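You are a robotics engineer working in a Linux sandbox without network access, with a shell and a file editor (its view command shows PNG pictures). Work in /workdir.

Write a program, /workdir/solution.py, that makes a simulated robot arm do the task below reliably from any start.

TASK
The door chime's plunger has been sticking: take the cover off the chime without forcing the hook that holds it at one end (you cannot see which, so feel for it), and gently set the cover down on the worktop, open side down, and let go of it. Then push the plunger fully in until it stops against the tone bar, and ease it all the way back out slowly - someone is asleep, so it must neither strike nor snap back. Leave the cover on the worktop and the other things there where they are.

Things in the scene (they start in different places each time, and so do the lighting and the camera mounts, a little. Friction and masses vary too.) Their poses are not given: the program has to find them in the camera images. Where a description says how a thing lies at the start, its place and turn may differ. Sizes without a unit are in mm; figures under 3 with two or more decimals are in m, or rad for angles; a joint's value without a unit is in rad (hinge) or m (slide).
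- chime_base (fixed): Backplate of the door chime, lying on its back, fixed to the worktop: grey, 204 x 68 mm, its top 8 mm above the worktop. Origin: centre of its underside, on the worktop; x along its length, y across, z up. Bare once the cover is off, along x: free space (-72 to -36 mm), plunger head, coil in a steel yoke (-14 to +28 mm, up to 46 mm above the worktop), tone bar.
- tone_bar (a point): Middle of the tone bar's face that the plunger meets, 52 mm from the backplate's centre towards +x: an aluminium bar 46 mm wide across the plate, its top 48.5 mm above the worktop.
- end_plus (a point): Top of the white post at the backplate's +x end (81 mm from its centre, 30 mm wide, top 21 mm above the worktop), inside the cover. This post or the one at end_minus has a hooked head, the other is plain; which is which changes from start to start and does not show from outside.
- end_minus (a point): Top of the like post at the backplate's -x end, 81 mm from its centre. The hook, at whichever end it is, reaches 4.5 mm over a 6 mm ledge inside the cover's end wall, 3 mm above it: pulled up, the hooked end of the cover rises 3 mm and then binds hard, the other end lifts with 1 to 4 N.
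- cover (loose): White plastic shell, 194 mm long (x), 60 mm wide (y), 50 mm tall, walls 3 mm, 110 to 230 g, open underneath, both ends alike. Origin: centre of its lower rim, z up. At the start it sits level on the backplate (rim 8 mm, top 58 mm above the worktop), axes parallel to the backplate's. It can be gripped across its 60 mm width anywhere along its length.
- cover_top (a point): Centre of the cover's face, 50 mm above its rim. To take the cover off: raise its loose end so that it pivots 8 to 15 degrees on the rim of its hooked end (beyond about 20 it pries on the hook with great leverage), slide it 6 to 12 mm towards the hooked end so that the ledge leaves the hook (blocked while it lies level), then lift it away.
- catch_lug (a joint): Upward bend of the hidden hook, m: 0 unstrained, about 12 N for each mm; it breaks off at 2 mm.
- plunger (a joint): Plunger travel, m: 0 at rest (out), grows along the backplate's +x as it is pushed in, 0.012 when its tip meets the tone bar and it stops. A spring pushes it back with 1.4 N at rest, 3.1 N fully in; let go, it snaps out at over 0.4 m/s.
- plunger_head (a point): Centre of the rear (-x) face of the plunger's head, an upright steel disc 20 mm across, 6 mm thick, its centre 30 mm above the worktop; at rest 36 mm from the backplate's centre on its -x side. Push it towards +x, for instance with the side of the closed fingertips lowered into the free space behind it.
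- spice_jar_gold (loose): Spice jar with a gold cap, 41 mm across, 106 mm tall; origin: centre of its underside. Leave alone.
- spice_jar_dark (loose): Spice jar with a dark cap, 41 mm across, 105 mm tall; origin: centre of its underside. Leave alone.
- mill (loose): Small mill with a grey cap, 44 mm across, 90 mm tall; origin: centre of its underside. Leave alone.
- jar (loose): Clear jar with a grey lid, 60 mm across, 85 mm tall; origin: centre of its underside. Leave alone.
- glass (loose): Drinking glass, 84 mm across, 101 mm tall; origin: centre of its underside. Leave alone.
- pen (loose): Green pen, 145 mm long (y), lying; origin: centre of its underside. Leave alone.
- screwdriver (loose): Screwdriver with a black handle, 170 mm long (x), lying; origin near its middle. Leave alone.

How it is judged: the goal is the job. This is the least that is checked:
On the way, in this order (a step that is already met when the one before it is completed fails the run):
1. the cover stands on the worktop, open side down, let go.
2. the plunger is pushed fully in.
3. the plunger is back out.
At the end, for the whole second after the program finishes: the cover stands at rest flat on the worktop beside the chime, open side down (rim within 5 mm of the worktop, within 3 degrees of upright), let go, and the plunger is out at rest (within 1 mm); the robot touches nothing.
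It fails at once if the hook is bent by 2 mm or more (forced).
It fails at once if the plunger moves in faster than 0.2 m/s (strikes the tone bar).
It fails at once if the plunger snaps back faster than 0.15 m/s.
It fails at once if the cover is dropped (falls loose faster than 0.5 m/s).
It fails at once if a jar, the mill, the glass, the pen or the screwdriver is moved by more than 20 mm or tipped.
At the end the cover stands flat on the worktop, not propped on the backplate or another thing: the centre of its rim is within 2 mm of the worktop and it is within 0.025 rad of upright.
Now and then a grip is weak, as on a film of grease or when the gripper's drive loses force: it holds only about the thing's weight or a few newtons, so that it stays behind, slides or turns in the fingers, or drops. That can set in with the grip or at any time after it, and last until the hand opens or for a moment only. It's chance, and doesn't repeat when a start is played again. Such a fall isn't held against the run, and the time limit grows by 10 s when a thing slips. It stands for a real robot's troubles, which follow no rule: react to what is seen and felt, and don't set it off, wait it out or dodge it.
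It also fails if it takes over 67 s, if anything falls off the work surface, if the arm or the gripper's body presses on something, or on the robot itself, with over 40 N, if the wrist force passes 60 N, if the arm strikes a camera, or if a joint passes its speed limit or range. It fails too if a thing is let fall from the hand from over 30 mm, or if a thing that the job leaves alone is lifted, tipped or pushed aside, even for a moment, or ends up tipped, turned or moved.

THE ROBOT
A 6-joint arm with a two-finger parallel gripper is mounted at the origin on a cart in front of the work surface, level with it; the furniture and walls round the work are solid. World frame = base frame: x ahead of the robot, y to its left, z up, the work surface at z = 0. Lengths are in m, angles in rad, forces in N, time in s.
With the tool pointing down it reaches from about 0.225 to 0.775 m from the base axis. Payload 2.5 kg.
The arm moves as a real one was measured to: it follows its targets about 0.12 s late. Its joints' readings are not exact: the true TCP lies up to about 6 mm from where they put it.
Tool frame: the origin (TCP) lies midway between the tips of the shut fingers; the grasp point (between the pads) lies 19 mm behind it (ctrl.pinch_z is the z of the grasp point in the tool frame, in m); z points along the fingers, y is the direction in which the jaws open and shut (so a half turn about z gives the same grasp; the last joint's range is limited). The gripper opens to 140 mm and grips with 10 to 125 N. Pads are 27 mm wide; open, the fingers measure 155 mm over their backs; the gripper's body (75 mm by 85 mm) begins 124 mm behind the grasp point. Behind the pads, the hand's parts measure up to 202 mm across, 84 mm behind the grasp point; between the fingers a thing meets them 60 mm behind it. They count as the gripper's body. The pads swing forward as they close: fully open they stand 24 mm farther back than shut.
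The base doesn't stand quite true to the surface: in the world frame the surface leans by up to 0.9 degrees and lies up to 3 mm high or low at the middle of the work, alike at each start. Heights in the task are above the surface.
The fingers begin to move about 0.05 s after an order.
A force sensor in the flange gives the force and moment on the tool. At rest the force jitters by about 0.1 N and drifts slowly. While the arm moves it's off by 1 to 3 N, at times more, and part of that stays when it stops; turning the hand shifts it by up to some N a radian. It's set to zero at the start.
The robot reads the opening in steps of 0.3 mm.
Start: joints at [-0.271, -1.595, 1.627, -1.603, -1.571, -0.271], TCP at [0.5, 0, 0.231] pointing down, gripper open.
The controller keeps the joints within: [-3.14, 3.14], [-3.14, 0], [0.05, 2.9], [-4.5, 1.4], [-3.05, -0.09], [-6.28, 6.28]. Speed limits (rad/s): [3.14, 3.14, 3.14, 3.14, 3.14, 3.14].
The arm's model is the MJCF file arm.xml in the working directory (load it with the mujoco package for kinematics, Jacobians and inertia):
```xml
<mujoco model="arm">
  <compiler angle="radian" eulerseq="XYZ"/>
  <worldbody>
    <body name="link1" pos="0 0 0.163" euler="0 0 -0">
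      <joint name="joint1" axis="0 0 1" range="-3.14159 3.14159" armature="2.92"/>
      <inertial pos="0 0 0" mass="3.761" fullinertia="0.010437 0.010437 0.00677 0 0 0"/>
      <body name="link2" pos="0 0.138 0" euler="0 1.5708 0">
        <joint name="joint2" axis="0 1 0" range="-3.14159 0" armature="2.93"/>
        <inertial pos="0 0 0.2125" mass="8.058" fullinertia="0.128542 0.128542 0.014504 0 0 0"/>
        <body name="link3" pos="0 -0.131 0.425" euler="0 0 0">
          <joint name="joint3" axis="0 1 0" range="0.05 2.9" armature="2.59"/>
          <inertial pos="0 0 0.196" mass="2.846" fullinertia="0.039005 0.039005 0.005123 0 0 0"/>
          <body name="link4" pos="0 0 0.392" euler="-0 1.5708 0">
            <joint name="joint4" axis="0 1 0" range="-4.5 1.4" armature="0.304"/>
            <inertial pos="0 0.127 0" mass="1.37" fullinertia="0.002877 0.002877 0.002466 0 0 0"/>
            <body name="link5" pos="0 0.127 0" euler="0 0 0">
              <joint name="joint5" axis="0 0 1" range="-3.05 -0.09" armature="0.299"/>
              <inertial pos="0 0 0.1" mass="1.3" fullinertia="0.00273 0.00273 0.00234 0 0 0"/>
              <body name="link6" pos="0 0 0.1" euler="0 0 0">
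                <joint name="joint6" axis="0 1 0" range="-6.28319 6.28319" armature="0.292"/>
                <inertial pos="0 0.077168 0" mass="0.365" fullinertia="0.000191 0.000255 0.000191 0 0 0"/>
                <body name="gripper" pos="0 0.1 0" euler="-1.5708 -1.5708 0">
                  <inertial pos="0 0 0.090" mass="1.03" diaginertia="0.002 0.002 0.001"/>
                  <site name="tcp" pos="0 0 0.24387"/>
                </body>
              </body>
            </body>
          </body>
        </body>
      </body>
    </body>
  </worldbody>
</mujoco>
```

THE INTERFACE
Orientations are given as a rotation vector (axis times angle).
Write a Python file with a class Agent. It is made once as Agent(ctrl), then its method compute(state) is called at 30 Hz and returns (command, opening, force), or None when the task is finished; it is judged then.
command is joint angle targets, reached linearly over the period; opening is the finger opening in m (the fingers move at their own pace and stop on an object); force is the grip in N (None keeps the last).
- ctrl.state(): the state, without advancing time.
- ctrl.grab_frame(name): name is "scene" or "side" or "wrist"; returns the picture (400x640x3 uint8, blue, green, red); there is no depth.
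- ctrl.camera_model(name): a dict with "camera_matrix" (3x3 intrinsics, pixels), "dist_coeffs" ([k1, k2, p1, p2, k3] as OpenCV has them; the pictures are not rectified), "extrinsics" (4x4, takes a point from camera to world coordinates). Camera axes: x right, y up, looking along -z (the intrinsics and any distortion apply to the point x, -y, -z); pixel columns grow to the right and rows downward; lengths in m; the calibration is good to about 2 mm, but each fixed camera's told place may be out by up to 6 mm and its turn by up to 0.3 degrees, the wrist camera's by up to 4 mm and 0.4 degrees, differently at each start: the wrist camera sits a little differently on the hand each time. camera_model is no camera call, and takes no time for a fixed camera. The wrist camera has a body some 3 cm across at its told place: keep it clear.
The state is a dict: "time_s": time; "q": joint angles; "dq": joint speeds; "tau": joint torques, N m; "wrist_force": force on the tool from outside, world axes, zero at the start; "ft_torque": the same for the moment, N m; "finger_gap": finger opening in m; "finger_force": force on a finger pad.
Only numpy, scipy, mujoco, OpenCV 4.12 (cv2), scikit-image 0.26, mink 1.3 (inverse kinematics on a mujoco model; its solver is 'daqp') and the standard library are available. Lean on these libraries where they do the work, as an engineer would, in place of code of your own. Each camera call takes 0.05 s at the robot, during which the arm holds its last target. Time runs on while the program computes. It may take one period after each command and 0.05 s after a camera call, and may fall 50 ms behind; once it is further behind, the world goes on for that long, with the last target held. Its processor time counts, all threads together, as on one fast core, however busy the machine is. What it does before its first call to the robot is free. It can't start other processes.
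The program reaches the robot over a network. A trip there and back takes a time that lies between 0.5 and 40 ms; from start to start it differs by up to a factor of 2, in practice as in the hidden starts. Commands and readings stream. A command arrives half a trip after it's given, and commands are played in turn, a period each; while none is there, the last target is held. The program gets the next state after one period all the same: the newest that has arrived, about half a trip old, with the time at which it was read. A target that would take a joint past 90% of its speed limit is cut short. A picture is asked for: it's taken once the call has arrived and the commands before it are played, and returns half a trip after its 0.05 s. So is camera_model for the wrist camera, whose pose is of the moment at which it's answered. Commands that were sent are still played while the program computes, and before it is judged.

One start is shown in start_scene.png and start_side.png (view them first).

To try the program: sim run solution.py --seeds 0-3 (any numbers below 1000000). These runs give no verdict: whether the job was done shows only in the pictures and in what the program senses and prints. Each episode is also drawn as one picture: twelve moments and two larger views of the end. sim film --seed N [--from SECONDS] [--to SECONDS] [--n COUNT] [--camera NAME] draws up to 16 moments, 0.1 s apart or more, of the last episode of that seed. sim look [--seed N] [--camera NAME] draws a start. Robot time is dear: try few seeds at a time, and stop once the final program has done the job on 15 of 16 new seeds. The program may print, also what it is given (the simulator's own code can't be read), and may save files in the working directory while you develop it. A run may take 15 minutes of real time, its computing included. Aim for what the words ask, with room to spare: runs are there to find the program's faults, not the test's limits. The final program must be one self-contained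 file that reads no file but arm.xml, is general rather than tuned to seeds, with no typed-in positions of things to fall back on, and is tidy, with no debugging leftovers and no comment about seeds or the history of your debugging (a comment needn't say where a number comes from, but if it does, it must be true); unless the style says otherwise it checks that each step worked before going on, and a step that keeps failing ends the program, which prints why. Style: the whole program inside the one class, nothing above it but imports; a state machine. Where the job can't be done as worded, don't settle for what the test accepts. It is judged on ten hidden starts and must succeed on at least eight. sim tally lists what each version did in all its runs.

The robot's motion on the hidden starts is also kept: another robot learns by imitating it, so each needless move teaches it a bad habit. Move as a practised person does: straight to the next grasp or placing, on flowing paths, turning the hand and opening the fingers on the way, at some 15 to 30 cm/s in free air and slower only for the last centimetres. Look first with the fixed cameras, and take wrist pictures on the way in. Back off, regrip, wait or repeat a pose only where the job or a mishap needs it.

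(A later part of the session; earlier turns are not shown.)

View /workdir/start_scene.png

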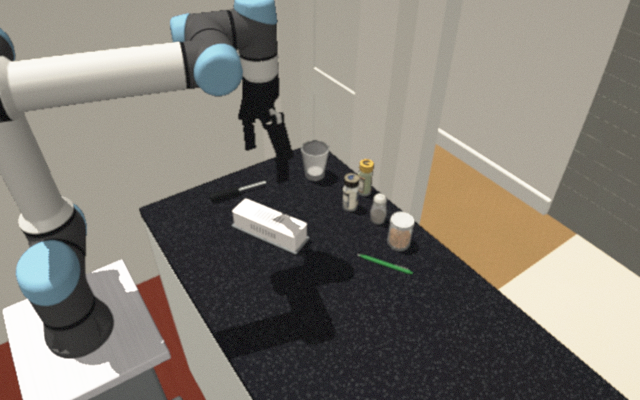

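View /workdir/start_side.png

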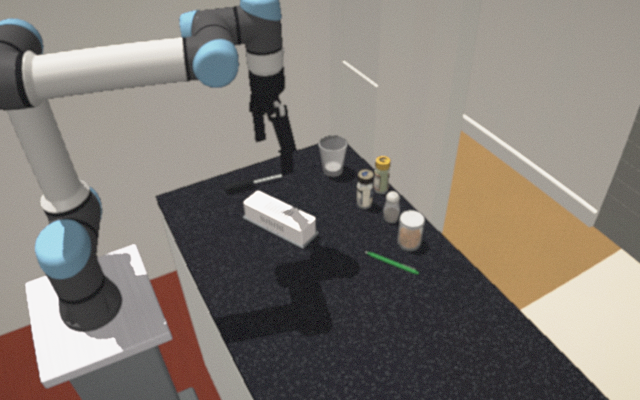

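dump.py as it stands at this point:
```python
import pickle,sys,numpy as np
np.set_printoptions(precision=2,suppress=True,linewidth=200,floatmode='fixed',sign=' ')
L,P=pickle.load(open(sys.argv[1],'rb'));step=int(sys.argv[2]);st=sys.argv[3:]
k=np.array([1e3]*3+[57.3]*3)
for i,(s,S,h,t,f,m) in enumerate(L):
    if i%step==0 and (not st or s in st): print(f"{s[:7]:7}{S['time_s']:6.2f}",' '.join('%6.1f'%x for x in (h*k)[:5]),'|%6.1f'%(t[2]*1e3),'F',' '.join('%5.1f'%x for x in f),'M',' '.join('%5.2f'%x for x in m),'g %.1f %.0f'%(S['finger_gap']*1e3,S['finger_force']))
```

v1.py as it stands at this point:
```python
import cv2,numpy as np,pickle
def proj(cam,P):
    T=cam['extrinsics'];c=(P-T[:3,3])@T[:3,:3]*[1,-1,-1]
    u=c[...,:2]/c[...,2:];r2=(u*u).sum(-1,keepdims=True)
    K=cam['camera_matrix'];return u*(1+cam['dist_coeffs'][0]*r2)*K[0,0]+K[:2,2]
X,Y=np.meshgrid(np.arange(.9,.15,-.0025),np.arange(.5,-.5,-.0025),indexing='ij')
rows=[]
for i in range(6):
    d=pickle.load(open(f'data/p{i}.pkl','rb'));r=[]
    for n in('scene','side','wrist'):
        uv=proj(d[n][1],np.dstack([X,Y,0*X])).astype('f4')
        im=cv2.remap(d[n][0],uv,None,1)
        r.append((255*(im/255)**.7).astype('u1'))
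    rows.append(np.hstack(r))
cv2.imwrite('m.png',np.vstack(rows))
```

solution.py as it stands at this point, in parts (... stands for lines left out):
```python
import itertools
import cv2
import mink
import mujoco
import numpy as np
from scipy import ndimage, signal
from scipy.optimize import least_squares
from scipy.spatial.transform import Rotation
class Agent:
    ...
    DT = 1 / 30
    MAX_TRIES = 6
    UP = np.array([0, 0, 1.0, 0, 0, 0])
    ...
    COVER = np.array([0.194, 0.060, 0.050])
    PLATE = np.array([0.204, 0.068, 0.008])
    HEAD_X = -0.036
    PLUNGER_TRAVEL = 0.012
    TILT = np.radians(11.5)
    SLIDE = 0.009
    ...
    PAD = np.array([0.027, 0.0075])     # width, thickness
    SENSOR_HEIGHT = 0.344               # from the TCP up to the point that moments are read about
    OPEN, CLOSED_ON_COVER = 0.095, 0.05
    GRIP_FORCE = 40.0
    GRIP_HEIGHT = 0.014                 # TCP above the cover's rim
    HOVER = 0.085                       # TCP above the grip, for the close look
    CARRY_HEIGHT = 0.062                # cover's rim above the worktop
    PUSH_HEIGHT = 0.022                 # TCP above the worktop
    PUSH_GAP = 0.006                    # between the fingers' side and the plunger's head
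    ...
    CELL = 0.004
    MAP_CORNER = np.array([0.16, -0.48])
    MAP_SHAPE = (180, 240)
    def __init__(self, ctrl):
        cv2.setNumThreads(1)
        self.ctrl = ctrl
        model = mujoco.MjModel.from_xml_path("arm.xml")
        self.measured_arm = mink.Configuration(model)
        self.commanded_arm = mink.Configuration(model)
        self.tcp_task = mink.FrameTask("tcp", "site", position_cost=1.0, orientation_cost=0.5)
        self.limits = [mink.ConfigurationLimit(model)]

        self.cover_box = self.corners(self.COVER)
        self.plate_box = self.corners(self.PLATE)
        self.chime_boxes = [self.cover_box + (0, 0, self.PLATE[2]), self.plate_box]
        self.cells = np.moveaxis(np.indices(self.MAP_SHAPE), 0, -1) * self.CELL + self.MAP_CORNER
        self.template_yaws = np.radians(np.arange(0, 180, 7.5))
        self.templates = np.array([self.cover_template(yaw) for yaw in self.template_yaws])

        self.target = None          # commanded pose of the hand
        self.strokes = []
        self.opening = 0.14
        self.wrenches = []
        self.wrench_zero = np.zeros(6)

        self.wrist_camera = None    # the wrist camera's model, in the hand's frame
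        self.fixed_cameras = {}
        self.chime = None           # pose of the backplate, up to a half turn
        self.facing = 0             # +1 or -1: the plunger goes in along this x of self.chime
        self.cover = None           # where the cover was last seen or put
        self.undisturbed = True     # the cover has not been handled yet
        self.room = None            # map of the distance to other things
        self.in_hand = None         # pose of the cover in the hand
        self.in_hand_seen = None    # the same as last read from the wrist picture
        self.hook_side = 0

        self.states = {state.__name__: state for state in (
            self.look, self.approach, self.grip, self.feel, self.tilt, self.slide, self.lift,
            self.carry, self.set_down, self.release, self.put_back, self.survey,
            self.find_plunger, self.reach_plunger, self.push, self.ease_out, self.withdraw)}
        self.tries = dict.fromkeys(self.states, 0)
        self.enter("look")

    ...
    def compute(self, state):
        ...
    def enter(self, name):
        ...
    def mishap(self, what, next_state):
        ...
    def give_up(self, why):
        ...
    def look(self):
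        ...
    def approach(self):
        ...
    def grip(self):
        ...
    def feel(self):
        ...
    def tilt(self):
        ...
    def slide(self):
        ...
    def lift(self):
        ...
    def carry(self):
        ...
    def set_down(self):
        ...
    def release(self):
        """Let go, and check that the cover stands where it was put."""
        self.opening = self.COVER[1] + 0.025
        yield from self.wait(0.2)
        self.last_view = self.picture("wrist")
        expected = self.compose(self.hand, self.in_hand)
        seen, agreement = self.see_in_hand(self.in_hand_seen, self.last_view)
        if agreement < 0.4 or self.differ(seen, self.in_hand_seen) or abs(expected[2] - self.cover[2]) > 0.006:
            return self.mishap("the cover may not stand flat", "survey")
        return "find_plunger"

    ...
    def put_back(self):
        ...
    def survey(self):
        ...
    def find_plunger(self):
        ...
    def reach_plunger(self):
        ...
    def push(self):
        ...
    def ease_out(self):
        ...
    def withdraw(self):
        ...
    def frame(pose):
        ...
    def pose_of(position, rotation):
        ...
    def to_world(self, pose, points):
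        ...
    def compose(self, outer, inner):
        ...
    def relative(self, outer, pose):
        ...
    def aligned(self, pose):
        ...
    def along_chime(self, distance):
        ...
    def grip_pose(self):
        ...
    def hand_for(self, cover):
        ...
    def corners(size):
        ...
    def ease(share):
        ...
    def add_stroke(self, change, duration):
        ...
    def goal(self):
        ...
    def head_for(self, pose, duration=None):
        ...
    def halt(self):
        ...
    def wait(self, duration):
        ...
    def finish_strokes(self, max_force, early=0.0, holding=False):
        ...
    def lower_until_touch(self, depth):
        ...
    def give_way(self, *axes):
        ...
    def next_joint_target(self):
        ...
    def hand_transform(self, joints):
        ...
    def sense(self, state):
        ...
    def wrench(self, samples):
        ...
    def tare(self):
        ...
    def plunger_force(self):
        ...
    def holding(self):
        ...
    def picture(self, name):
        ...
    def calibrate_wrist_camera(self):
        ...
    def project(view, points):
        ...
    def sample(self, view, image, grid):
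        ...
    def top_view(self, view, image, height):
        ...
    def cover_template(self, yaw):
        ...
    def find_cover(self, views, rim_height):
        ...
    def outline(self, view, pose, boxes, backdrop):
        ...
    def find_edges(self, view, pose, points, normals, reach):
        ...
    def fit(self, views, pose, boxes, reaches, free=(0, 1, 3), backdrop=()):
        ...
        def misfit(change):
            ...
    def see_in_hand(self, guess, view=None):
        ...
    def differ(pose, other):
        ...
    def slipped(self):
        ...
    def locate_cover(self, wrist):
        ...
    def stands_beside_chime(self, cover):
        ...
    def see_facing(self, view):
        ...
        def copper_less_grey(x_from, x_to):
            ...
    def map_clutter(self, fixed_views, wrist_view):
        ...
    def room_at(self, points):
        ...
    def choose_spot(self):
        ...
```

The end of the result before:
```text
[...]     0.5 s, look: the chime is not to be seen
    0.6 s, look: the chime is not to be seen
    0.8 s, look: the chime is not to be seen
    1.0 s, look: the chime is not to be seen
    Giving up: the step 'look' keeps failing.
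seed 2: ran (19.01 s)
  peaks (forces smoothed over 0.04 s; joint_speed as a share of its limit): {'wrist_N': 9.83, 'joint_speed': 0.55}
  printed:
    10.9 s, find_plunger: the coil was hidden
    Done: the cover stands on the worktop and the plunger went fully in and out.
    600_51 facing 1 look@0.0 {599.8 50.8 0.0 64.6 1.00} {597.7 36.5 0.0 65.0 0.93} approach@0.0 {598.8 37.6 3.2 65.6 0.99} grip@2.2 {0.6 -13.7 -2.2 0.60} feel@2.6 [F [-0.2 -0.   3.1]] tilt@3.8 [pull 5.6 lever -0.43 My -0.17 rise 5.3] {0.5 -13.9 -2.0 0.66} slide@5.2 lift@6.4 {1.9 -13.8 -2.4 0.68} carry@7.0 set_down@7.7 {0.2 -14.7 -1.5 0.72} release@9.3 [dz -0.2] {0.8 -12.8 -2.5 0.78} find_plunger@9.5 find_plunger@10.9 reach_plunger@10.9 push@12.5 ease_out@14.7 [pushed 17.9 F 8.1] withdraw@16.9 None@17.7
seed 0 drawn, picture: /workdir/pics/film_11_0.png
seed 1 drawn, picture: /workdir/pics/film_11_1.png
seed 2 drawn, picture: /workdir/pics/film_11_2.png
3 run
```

```bash
cd /workdir; cat > t4.py <<'E'
import time,pickle
exec(open('solution.py').read())
np.set_printoptions(precision=3,suppress=True,linewidth=200)
a=Agent(None)
for i in range(6):
    d=pickle.load(open(f'data/p{i}.pkl','rb'))
    V=[dict(d[n][1],image=d[n][0],grey=cv2.medianBlur(cv2.cvtColor(d[n][0],cv2.COLOR_BGR2GRAY),3)) for n in('scene','side','wrist')]
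    t=time.time();p=a.find_cover(V[:2],.008);p[2]=0;print(p,time.time()-t,a.fit(V[:2],p,a.chime_boxes,(.02,.01)))
I=[]
for f in('600_51','619_-147'):
    L,P=pickle.load(open(f'data/r_{f}.pkl','rb'));a.__dict__.update(pickle.load(open(f'data/s_{f}.pkl','rb')))
    for s,n,v,*_ in P:
        if s in('release','find_plunger'):
            im=cv2.resize(v['image'],None,fx=3,fy=3)
            for x in(-.021,-.014,0,.006,.014,.021):
              for y in(-.006,.006):
                q=a.project(v,a.to_world(a.chime,[(x,y,.041)]))[0];cv2.circle(im,tuple((q*3+1).round().astype(int)),2,(0,255,0),-1)
            I.append(cv2.getRectSubPix(im,(600,700),(q*3).tolist()))
cv2.imwrite('m.png',np.hstack(I))
E
python3 t4.py; python3 dump.py data/r_600_51.pkl 3 grip feel tilt slide lift set_down release reach_plunger push ease_out withdraw
```

View /workdir/m.png

```text
[ 0.848 -0.384  0.     1.571  0.     0.   ] 0.03518843650817871 (array([ 0.848, -0.384,  0.   ,  1.571,  0.   ,  0.   ]), 0.0)
[ 0.848 -0.384  0.     1.571  0.     0.   ] 0.0302431583404541 (array([ 0.848, -0.384,  0.   ,  1.571,  0.   ,  0.   ]), 0.0)
[ 0.624 -0.152  0.     0.785  0.     0.   ] 0.030698776245117188 (array([ 0.619, -0.147,  0.   ,  0.714,  0.   ,  0.   ]), np.float64(0.8823529411764706))
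[0.6   0.048 0.    1.178 0.    0.   ] 0.027663230895996094 (array([0.6  , 0.051, 0.   , 1.127, 0.   , 0.   ]), np.float64(1.0))
[ 0.608 -0.12   0.     1.178  0.     0.   ] 0.02916097640991211 (array([ 0.61 , -0.123,  0.   ,  1.206,  0.   ,  0.   ]), np.float64(0.9411764705882353))
[ 0.632 -0.008  0.     1.571  0.     0.   ] 0.024863481521606445 (array([ 0.629, -0.002,  0.   ,  1.616,  0.   ,  0.   ]), np.float64(1.0))
grip     2.16  598.6   37.6   26.5   65.6    0.0 |  25.2 F   0.4   0.1  -0.3 M  0.07  0.06 -0.02 g 94.9 0
grip     2.26  598.7   37.6   25.4   65.6    0.0 |  25.2 F   0.3   0.4   0.0 M  0.06  0.06 -0.01 g 87.2 0
grip     2.36  598.7   37.6   25.2   65.6    0.0 |  25.2 F   0.0   0.2   0.2 M -0.00 -0.00  0.00 g 72.1 0
grip     2.46  598.8   37.6   25.2   65.6    0.0 |  25.2 F  -0.0  -0.1   0.2 M -0.01 -0.01  0.00 g 66.0 0
grip     2.56  598.9   37.5   25.3   65.6   -0.0 |  25.2 F  -1.5   2.9  16.3 M  1.60  0.63 -0.07 g 59.1 38
feel     2.72  598.9   37.5   25.4   65.6   -0.0 |  25.5 F  -0.1  -0.4   2.8 M  0.00  0.02 -0.01 g 58.8 41
feel     2.82  598.8   37.6   25.5   65.6   -0.0 |  26.0 F  -0.2  -0.5  -0.4 M -0.09 -0.02 -0.01 g 58.8 40
feel     2.92  598.6   37.6   25.6   65.6    0.0 |  26.5 F   0.2  -0.2  -2.1 M  0.01  0.00 -0.00 g 58.8 40
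feel     3.02  598.6   37.6   26.1   65.6    0.0 |  27.0 F  -0.1  -0.2  -2.5 M  0.00 -0.01  0.01 g 58.8 40
feel     3.12  598.6   37.6   26.6   65.6    0.0 |  27.5 F  -0.0  -0.4  -2.1 M  0.00 -0.01  0.00 g 58.8 40
feel     3.22  598.6   37.6   27.1   65.6    0.0 |  28.0 F  -0.3  -0.4  -2.1 M  0.02 -0.01 -0.00 g 58.8 40
feel     3.32  598.6   37.6   27.6   65.6    0.0 |  28.5 F  -0.2  -0.4  -1.8 M  0.01 -0.01 -0.00 g 58.8 40
feel     3.42  598.6   37.6   28.1   65.6    0.0 |  29.0 F   0.0  -0.7  -2.3 M  0.01 -0.01 -0.01 g 58.8 40
feel     3.52  598.6   37.6   28.5   65.6    0.0 |  29.5 F   0.2  -0.9  -2.4 M  0.00 -0.02  0.00 g 58.8 40
feel     3.62  598.5   37.6   29.0   65.6    0.0 |  30.0 F  -0.4  -0.9  -4.0 M -0.14 -0.10  0.03 g 58.8 41
feel     3.72  598.4   37.6   29.3   65.6    0.0 |  30.5 F  -0.9  -1.2  -5.9 M -0.27 -0.18  0.06 g 58.8 41
tilt     3.82  598.3   37.6   29.7   65.6    0.0 |  30.3 F  -0.8  -1.2  -7.3 M -0.37 -0.24  0.08 g 58.8 41
tilt     3.92  598.3   37.6   29.7   65.6   -0.0 |  29.8 F  -0.6  -1.2  -7.4 M -0.40 -0.32  0.09 g 58.8 41
tilt     4.02  598.4   37.7   29.5   65.6   -0.2 |  29.3 F   0.1  -0.6  -5.7 M -0.18 -0.31  0.04 g 58.8 41
tilt     4.12  598.4   37.6   29.2   65.6   -0.5 |  29.4 F  -0.1  -0.5  -1.7 M -0.00  0.00 -0.01 g 58.8 42
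tilt     4.22  598.4   37.4   29.1   65.6   -1.2 |  30.4 F   0.5  -0.2  -2.1 M -0.00  0.02 -0.00 g 58.8 42
tilt     4.32  598.3   37.1   29.7   65.6   -2.2 |  32.3 F   0.5  -0.4  -2.1 M  0.01  0.07  0.01 g 58.8 42
tilt     4.42  598.1   36.7   31.2   65.6   -3.5 |  34.8 F   0.3  -0.0  -0.6 M  0.06  0.16 -0.01 g 58.8 42
tilt     4.52  598.0   36.2   33.5   65.6   -5.0 |  37.4 F   0.4   0.7   0.8 M  0.11  0.24 -0.02 g 58.8 42
tilt     4.62  597.7   35.6   36.0   65.6   -6.5 |  39.7 F   0.3  -0.3   0.6 M  0.12  0.27 -0.02 g 58.8 42
tilt     4.72  597.5   35.0   38.4   65.6   -7.9 |  41.6 F   0.4  -0.6   0.8 M  0.10  0.31 -0.01 g 58.8 42
tilt     4.82  597.2   34.3   40.5   65.6   -9.2 |  43.0 F   1.1  -0.3   0.3 M  0.08  0.35 -0.01 g 58.8 42
tilt     4.92  597.1   33.8   42.2   65.6  -10.2 |  43.8 F   0.2  -0.2   0.2 M  0.07  0.35 -0.01 g 58.8 42
tilt     5.02  596.9   33.5   43.4   65.6  -10.9 |  44.2 F   0.9   0.1   0.1 M  0.01  0.36  0.01 g 58.8 42
tilt     5.12  596.8   33.3   44.0   65.6  -11.3 |  44.3 F   0.1  -0.3   0.4 M  0.02  0.37 -0.00 g 58.8 42
slide    5.28  596.8   33.2   44.3   65.6  -11.5 |  44.3 F   0.1  -0.3   0.7 M -0.02  0.44 -0.00 g 58.8 42
slide    5.38  596.8   33.2   44.3   65.6  -11.5 |  44.3 F   0.9  -0.1   0.7 M -0.00  0.34  0.01 g 58.8 42
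slide    5.47  596.6   32.9   44.3   65.6  -11.5 |  44.3 F   0.6  -0.4   0.8 M -0.02  0.34  0.00 g 58.8 42
slide    5.58  596.3   32.1   44.3   65.6  -11.5 |  44.3 F   0.8   0.2   0.9 M -0.01  0.33  0.01 g 58.8 42
slide    5.67  595.7   30.8   44.3   65.6  -11.5 |  44.3 F   0.6  -0.4   0.7 M -0.03  0.35 -0.01 g 58.8 42
slide    5.78  594.9   29.2   44.3   65.6  -11.5 |  44.3 F   0.4  -0.5   1.0 M -0.02  0.36  0.00 g 58.8 42
slide    5.88  594.1   27.5   44.2   65.6  -11.5 |  44.3 F  -0.2  -0.4  -0.6 M -0.02  0.53  0.00 g 58.8 42
slide    5.97  593.5   26.3   44.1   65.6  -11.5 |  44.3 F   0.2   0.0  -1.7 M -0.01  0.52  0.01 g 58.8 41
slide    6.08  593.1   25.5   44.1   65.6  -11.5 |  44.9 F   0.1  -0.2  -1.7 M -0.00  0.52  0.00 g 58.8 41
slide    6.17  592.9   25.1   44.4   65.6  -11.5 |  45.8 F   0.4  -0.2  -1.7 M  0.01  0.51  0.01 g 58.8 41
slide    6.28  592.9   25.1   45.1   65.6  -11.5 |  47.1 F  -0.1  -0.6  -2.2 M  0.01  0.50  0.00 g 58.8 41
slide    6.38  592.8   25.0   46.2   65.6  -11.5 |  48.6 F   0.2  -0.4  -2.3 M  0.01  0.51  0.01 g 58.8 41
lift     6.47  592.9   25.0   47.6   65.6  -11.5 |  49.5 F   0.0  -0.0  -2.2 M  0.01  0.50 -0.00 g 58.8 41
lift     6.58  592.9   25.1   48.9   65.6  -11.4 |  52.0 F  -0.5  -0.4  -2.6 M  0.01  0.52 -0.00 g 58.8 41
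lift     6.67  592.8   25.0   50.4   65.6  -10.9 |  57.8 F  -0.7  -0.2  -3.2 M  0.01  0.56  0.01 g 58.8 41
lift     6.78  592.9   25.3   54.6   65.6   -9.2 |  65.7 F  -0.1  -0.4  -2.9 M  0.01  0.47 -0.00 g 58.8 41
lift     6.88  593.2   25.9   61.3   65.6   -6.7 |  73.1 F  -0.3  -0.8  -1.1 M  0.01  0.32  0.01 g 58.8 41
lift     6.97  593.6   26.7   68.9   65.6   -3.9 |  77.9 F  -0.4  -0.1  -2.2 M  0.00  0.12  0.00 g 58.8 42
set_dow  7.74  523.3   68.9   79.4   65.6   -0.0 |  79.4 F  -0.1   0.3  -2.6 M  0.16 -0.02  0.00 g 58.8 42
set_dow  7.91  505.3   79.2   79.4   65.6   -0.0 |  77.4 F  -0.6  -0.2  -1.9 M  0.01 -0.01  0.00 g 58.8 42
set_dow  8.01  500.5   82.0   78.3   65.6   -0.0 |  70.6 F   0.2   0.0  -1.0 M  0.14 -0.02  0.00 g 58.8 42
set_dow  8.11  499.0   82.9   73.9   65.6   -0.0 |  59.3 F   0.3  -0.8  -0.3 M  0.04 -0.01 -0.00 g 58.8 41
set_dow  8.21  498.8   83.0   64.9   65.6   -0.0 |  45.9 F  -0.1   0.1  -1.6 M  0.01 -0.00 -0.01 g 58.8 42
set_dow  8.31  498.6   83.0   52.7   65.6   -0.0 |  33.6 F   0.5   0.0  -2.5 M  0.02 -0.01  0.00 g 58.8 42
set_dow  8.41  498.5   83.0   39.9   65.6    0.0 |  25.2 F   0.3  -0.9  -2.2 M  0.01 -0.00 -0.00 g 58.8 42
set_dow  8.51  498.3   83.0   29.6   65.6    0.0 |  21.7 F  -0.2  -0.2  -2.9 M  0.00 -0.00  0.00 g 58.8 42
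set_dow  8.61  498.3   83.1   23.7   65.6    0.0 |  20.8 F  -0.2  -0.6  -3.0 M  0.00 -0.01 -0.00 g 58.8 42
set_dow  8.71  498.3   83.0   21.4   65.6    0.0 |  20.2 F  -0.1  -0.4  -2.6 M  0.02 -0.01  0.00 g 58.8 42
set_dow  8.81  498.4   83.0   20.5   65.6    0.0 |  19.6 F  -0.4  -0.9  -1.9 M  0.00 -0.02  0.00 g 58.8 42
set_dow  8.91  498.4   83.0   19.8   65.6   -0.0 |  19.0 F   0.1  -0.5  -1.9 M  0.00 -0.01  0.00 g 58.8 42
set_dow  9.01  498.4   83.0   19.2   65.6   -0.0 |  18.4 F   0.1  -0.2  -1.8 M  0.00 -0.01  0.01 g 58.8 42
set_dow  9.11  498.4   83.0   18.6   65.6   -0.0 |  17.8 F   0.2  -0.1  -1.9 M  0.01 -0.01  0.01 g 58.8 42
set_dow  9.21  498.4   83.0   18.0   65.6   -0.0 |  17.2 F  -0.2  -0.5  -2.2 M  0.00 -0.01 -0.00 g 58.8 42
set_dow  9.31  498.4   83.0   17.4   65.6   -0.0 |  16.6 F   0.0  -0.5  -2.0 M  0.00 -0.01  0.00 g 58.8 42
release  9.41  498.7   83.0   17.2   65.6   -0.0 |  16.6 F   0.3  -1.2  -0.2 M -0.29 -0.09  0.00 g 59.9 15
release  9.51  498.6   83.0   16.7   65.6   -0.0 |  16.6 F  -0.3  -0.4   0.3 M  0.00  0.00 -0.02 g 82.9 0
reach_p 11.03  598.7   37.6  113.1   65.6   -0.0 | 111.9 F  -0.3  -0.6  -0.5 M  0.02 -0.01 -0.00 g 139.9 0
reach_p 11.13  598.4   36.7  112.6   65.6   -0.0 | 105.8 F   0.8  -0.1   0.1 M  0.01 -0.10 -0.01 g 139.9 0
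reach_p 11.23  596.0   31.1  108.8   65.6   -0.0 |  95.6 F   1.1  -0.2   0.5 M -0.02 -0.14 -0.00 g 139.1 0
reach_p 11.33  590.7   19.4  100.6   65.6   -0.0 |  84.1 F  -1.4   0.6  -1.4 M  0.01  0.06  0.01 g 115.5 0
reach_p 11.43  584.2    5.0   90.0   65.6   -0.0 |  72.1 F  -0.8  -0.3  -0.5 M -0.00  0.19 -0.01 g 90.6 0
reach_p 11.53  579.0   -6.4   78.3   65.6    0.0 |  62.3 F  -2.1  -0.3  -1.0 M -0.00  0.29 -0.00 g 65.5 0
reach_p 11.63  576.5  -11.6   67.5   65.6    0.0 |  54.8 F  -1.7   0.1  -1.4 M  0.00  0.24 -0.00 g 40.5 0
reach_p 11.73  575.9  -12.8   58.9   65.6    0.0 |  49.7 F  -0.9  -0.0  -0.8 M -0.00  0.16  0.01 g 15.6 0
reach_p 11.83  575.8  -12.9   52.6   65.6    0.0 |  44.0 F  -1.6  -0.4  -0.4 M  0.00  0.15 -0.00 g 0.0 0
reach_p 11.93  575.9  -13.0   47.0   65.6    0.0 |  37.4 F  -1.2  -0.2   0.2 M  0.01  0.14  0.00 g 0.0 0
reach_p 12.03  575.9  -13.0   40.8   65.6   -0.0 |  31.5 F  -1.5  -0.5  -0.6 M  0.02  0.13  0.00 g 0.0 0
reach_p 12.13  575.8  -13.0   34.6   65.6    0.0 |  27.3 F  -1.0  -0.2  -1.4 M  0.01  0.15 -0.00 g 0.0 0
reach_p 12.23  575.8  -13.0   29.6   65.6    0.0 |  25.4 F  -1.4  -1.1  -0.5 M -0.00  0.15  0.01 g 0.0 0
reach_p 12.33  575.7  -13.0   26.5   65.6    0.0 |  25.2 F  -1.2  -0.5  -0.8 M  0.01  0.14  0.00 g 0.0 0
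reach_p 12.43  575.8  -13.0   25.4   65.6    0.0 |  25.2 F  -1.7  -0.1  -0.4 M  0.00  0.13 -0.01 g 0.0 0
push    12.53  575.8  -13.0   25.2   65.6    0.0 |  25.2 F   0.1   0.1  -0.0 M  0.00  0.01  0.01 g 0.0 0
push    12.63  575.9  -12.8   25.2   65.6    0.0 |  25.2 F  -0.2  -0.1   0.1 M  0.00  0.01  0.00 g 0.0 0
push    12.73  576.2  -12.3   25.2   65.6    0.0 |  25.2 F   0.0  -0.1   0.1 M -0.01  0.02  0.00 g 0.0 0
push    12.83  576.6  -11.3   25.2   65.6    0.0 |  25.2 F   0.2   0.4   0.4 M  0.00  0.02 -0.01 g 0.0 0
push    12.93  577.2   -9.9   25.2   65.6    0.0 |  25.2 F  -0.3   0.2  -0.0 M -0.00 -0.00 -0.00 g 0.0 0
push    13.03  577.8   -8.6   25.2   65.6    0.0 |  25.2 F  -1.2   0.2   0.0 M  0.06  0.48  0.01 g -0.0 1
push    13.13  578.5   -7.2   25.2   65.6    0.0 |  25.2 F  -1.6   0.5   0.6 M  0.08  0.54 -0.00 g -0.0 1
push    13.23  579.1   -5.8   25.2   65.6    0.0 |  25.2 F  -1.8   0.6   0.7 M  0.08  0.60 -0.00 g -0.0 1
push    13.33  579.8   -4.4   25.2   65.6    0.0 |  25.2 F  -2.0   0.4   0.9 M  0.06  0.67 -0.00 g -0.0 1
push    13.43  580.3   -3.2   25.2   65.6    0.0 |  25.2 F  -2.5   0.5   0.9 M  0.07  0.73 -0.01 g -0.0 1
push    13.53  580.8   -2.2   25.2   65.6    0.0 |  25.2 F  -2.2   0.7   1.1 M  0.07  0.78  0.01 g -0.0 1
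push    13.63  581.2   -1.4   25.2   65.6    0.0 |  25.2 F  -2.3  -0.0   1.3 M  0.07  0.83  0.00 g -0.0 1
push    13.73  581.5   -0.8   25.2   65.6    0.0 |  25.2 F  -2.3   0.3   1.2 M  0.08  0.85  0.00 g -0.0 1
push    13.83  581.7   -0.2   25.3   65.6    0.0 |  25.2 F  -2.5   0.1   1.3 M  0.07  0.87 -0.00 g -0.0 1
push    13.93  581.9    0.2   25.3   65.6    0.0 |  25.2 F  -2.6  -0.2   1.0 M  0.08  0.90 -0.00 g -0.0 1
push    14.03  582.1    0.6   25.3   65.6    0.0 |  25.2 F  -2.8   0.1   0.8 M  0.07  0.92  0.00 g -0.0 1
push    14.13  582.3    0.9   25.3   65.6    0.0 |  25.2 F  -2.6   0.1   1.3 M  0.07  0.94 -0.00 g -0.0 1
push    14.23  582.5    1.3   25.3   65.6    0.0 |  25.2 F  -2.7   0.2   1.4 M  0.08  0.96  0.01 g -0.0 1
push    14.33  582.6    1.6   25.3   65.6    0.0 |  25.2 F  -2.4   0.4   1.5 M  0.08  0.97  0.00 g -0.0 2
push    14.43  582.8    2.0   25.3   65.6    0.0 |  25.2 F  -3.1   0.3   1.5 M  0.08  1.10  0.01 g -0.0 2
push    14.53  582.9    2.1   25.3   65.6    0.1 |  25.2 F  -5.7   1.0   2.6 M  0.28  1.92  0.02 g -0.0 3
push    14.63  582.9    2.2   25.3   65.6    0.1 |  25.2 F  -7.8   1.3   3.9 M  0.46  2.60  0.02 g -0.0 4
ease_ou 14.73  582.9    2.2   25.3   65.6    0.1 |  25.2 F  -8.4   1.7   4.0 M  0.52  2.79  0.02 g -0.0 4
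ease_ou 14.83  582.9    2.2   25.3   65.6    0.1 |  25.2 F  -8.4   1.6   3.9 M  0.51  2.82  0.02 g -0.0 4
ease_ou 14.93  582.9    2.2   25.3   65.6    0.1 |  25.2 F  -8.0   1.4   3.5 M  0.49  2.74  0.01 g -0.0 4
ease_ou 15.03  582.9    2.1   25.3   65.6    0.1 |  25.2 F  -7.6   1.2   3.5 M  0.40  2.55  0.02 g -0.0 4
ease_ou 15.13  582.9    2.0   25.3   65.6    0.1 |  25.2 F  -5.8   1.0   2.8 M  0.25  1.98  0.01 g -0.0 3
ease_ou 15.23  582.8    1.9   25.3   65.6    0.1 |  25.2 F  -3.0   0.3   1.5 M  0.06  1.05  0.00 g 0.0 2
ease_ou 15.33  582.6    1.4   25.3   65.6    0.0 |  25.2 F  -2.4   0.5   1.5 M  0.00  0.97  0.00 g 0.0 2
ease_ou 15.43  582.2    0.7   25.3   65.6    0.0 |  25.2 F  -2.4   0.0   1.6 M  0.01  0.94  0.01 g 0.0 1
ease_ou 15.53  581.7   -0.3   25.3   65.6    0.0 |  25.2 F  -2.3   0.5   1.4 M -0.00  0.88  0.01 g 0.0 1
ease_ou 15.63  581.2   -1.4   25.2   65.6    0.0 |  25.2 F  -1.9   0.5   1.2 M  0.00  0.82  0.00 g 0.0 1
ease_ou 15.73  580.6   -2.7   25.2   65.6    0.0 |  25.2 F  -1.9   0.1   1.3 M  0.01  0.77 -0.00 g 0.0 1
ease_ou 15.83  580.0   -4.0   25.2   65.6    0.0 |  25.2 F  -1.4   0.4   0.8 M -0.01  0.71  0.01 g 0.0 1
ease_ou 15.93  579.4   -5.3   25.2   65.6    0.0 |  25.2 F  -1.0   0.4   0.9 M  0.01  0.65  0.01 g 0.0 1
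ease_ou 16.03  578.8   -6.6   25.2   65.6    0.0 |  25.2 F  -1.4   0.3   0.9 M  0.01  0.58  0.01 g 0.0 1
ease_ou 16.13  578.2   -7.9   25.2   65.6    0.0 |  25.2 F  -1.1   0.5   0.1 M  0.02  0.53  0.01 g 0.0 1
ease_ou 16.23  577.6   -9.1   25.2   65.6    0.0 |  25.2 F  -0.7  -0.5   0.1 M  0.01  0.24 -0.00 g 0.0 0
ease_ou 16.33  577.2  -10.0   25.2   65.6    0.0 |  25.2 F   0.8   0.0  -0.1 M  0.01  0.00  0.01 g 0.0 0
ease_ou 16.43  576.8  -11.0   25.2   65.6    0.0 |  25.2 F   0.7  -0.0  -0.4 M  0.00  0.01  0.01 g 0.0 0
ease_ou 16.53  576.4  -11.7   25.2   65.6    0.0 |  25.2 F   0.6  -0.0  -0.2 M -0.00  0.02  0.01 g 0.0 0
ease_ou 16.63  576.2  -12.3   25.2   65.6    0.0 |  25.2 F   0.7   0.6   0.0 M  0.00  0.01  0.00 g 0.0 0
ease_ou 16.73  576.0  -12.7   25.2   65.6    0.0 |  25.2 F   0.4  -0.0  -0.2 M  0.00  0.01  0.01 g 0.0 0
ease_ou 16.83  575.9  -12.9   25.2   65.6    0.0 |  25.2 F   0.5  -0.0  -0.3 M  0.02  0.01  0.00 g 0.0 0
withdra 16.93  575.8  -13.0   25.2   65.6    0.0 |  25.6 F   0.2   0.2  -0.2 M -0.00  0.01  0.01 g 0.0 0
withdra 17.03  575.8  -13.0   25.4   65.6    0.0 |  30.6 F   0.3  -0.2  -1.2 M  0.02  0.00  0.01 g 0.0 0
withdra 17.13  575.6  -12.9   28.1   65.6    0.0 |  42.3 F   0.3   0.4  -1.7 M  0.01 -0.01 -0.00 g 0.0 0
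withdra 17.23  575.6  -12.9   36.4   65.6    0.0 |  57.8 F   1.1   0.1  -1.5 M  0.01 -0.00  0.01 g 0.0 0
withdra 17.33  575.8  -13.0   49.9   65.6    0.0 |  72.6 F   1.0   0.5  -0.3 M  0.00  0.00  0.01 g 0.0 0
withdra 17.43  576.0  -13.0   64.8   65.6   -0.0 |  82.1 F   0.3   0.3  -0.7 M  0.01 -0.00  0.01 g 0.0 0
withdra 17.53  576.1  -13.0   76.9   65.6   -0.0 |  85.1 F   0.9   0.1   0.6 M  0.01  0.00  0.01 g 0.0 0
withdra 17.63  576.1  -13.0   83.2   65.6   -0.0 |  85.2 F  -0.0   0.0   0.5 M  0.00 -0.00  0.01 g 0.0 0
```

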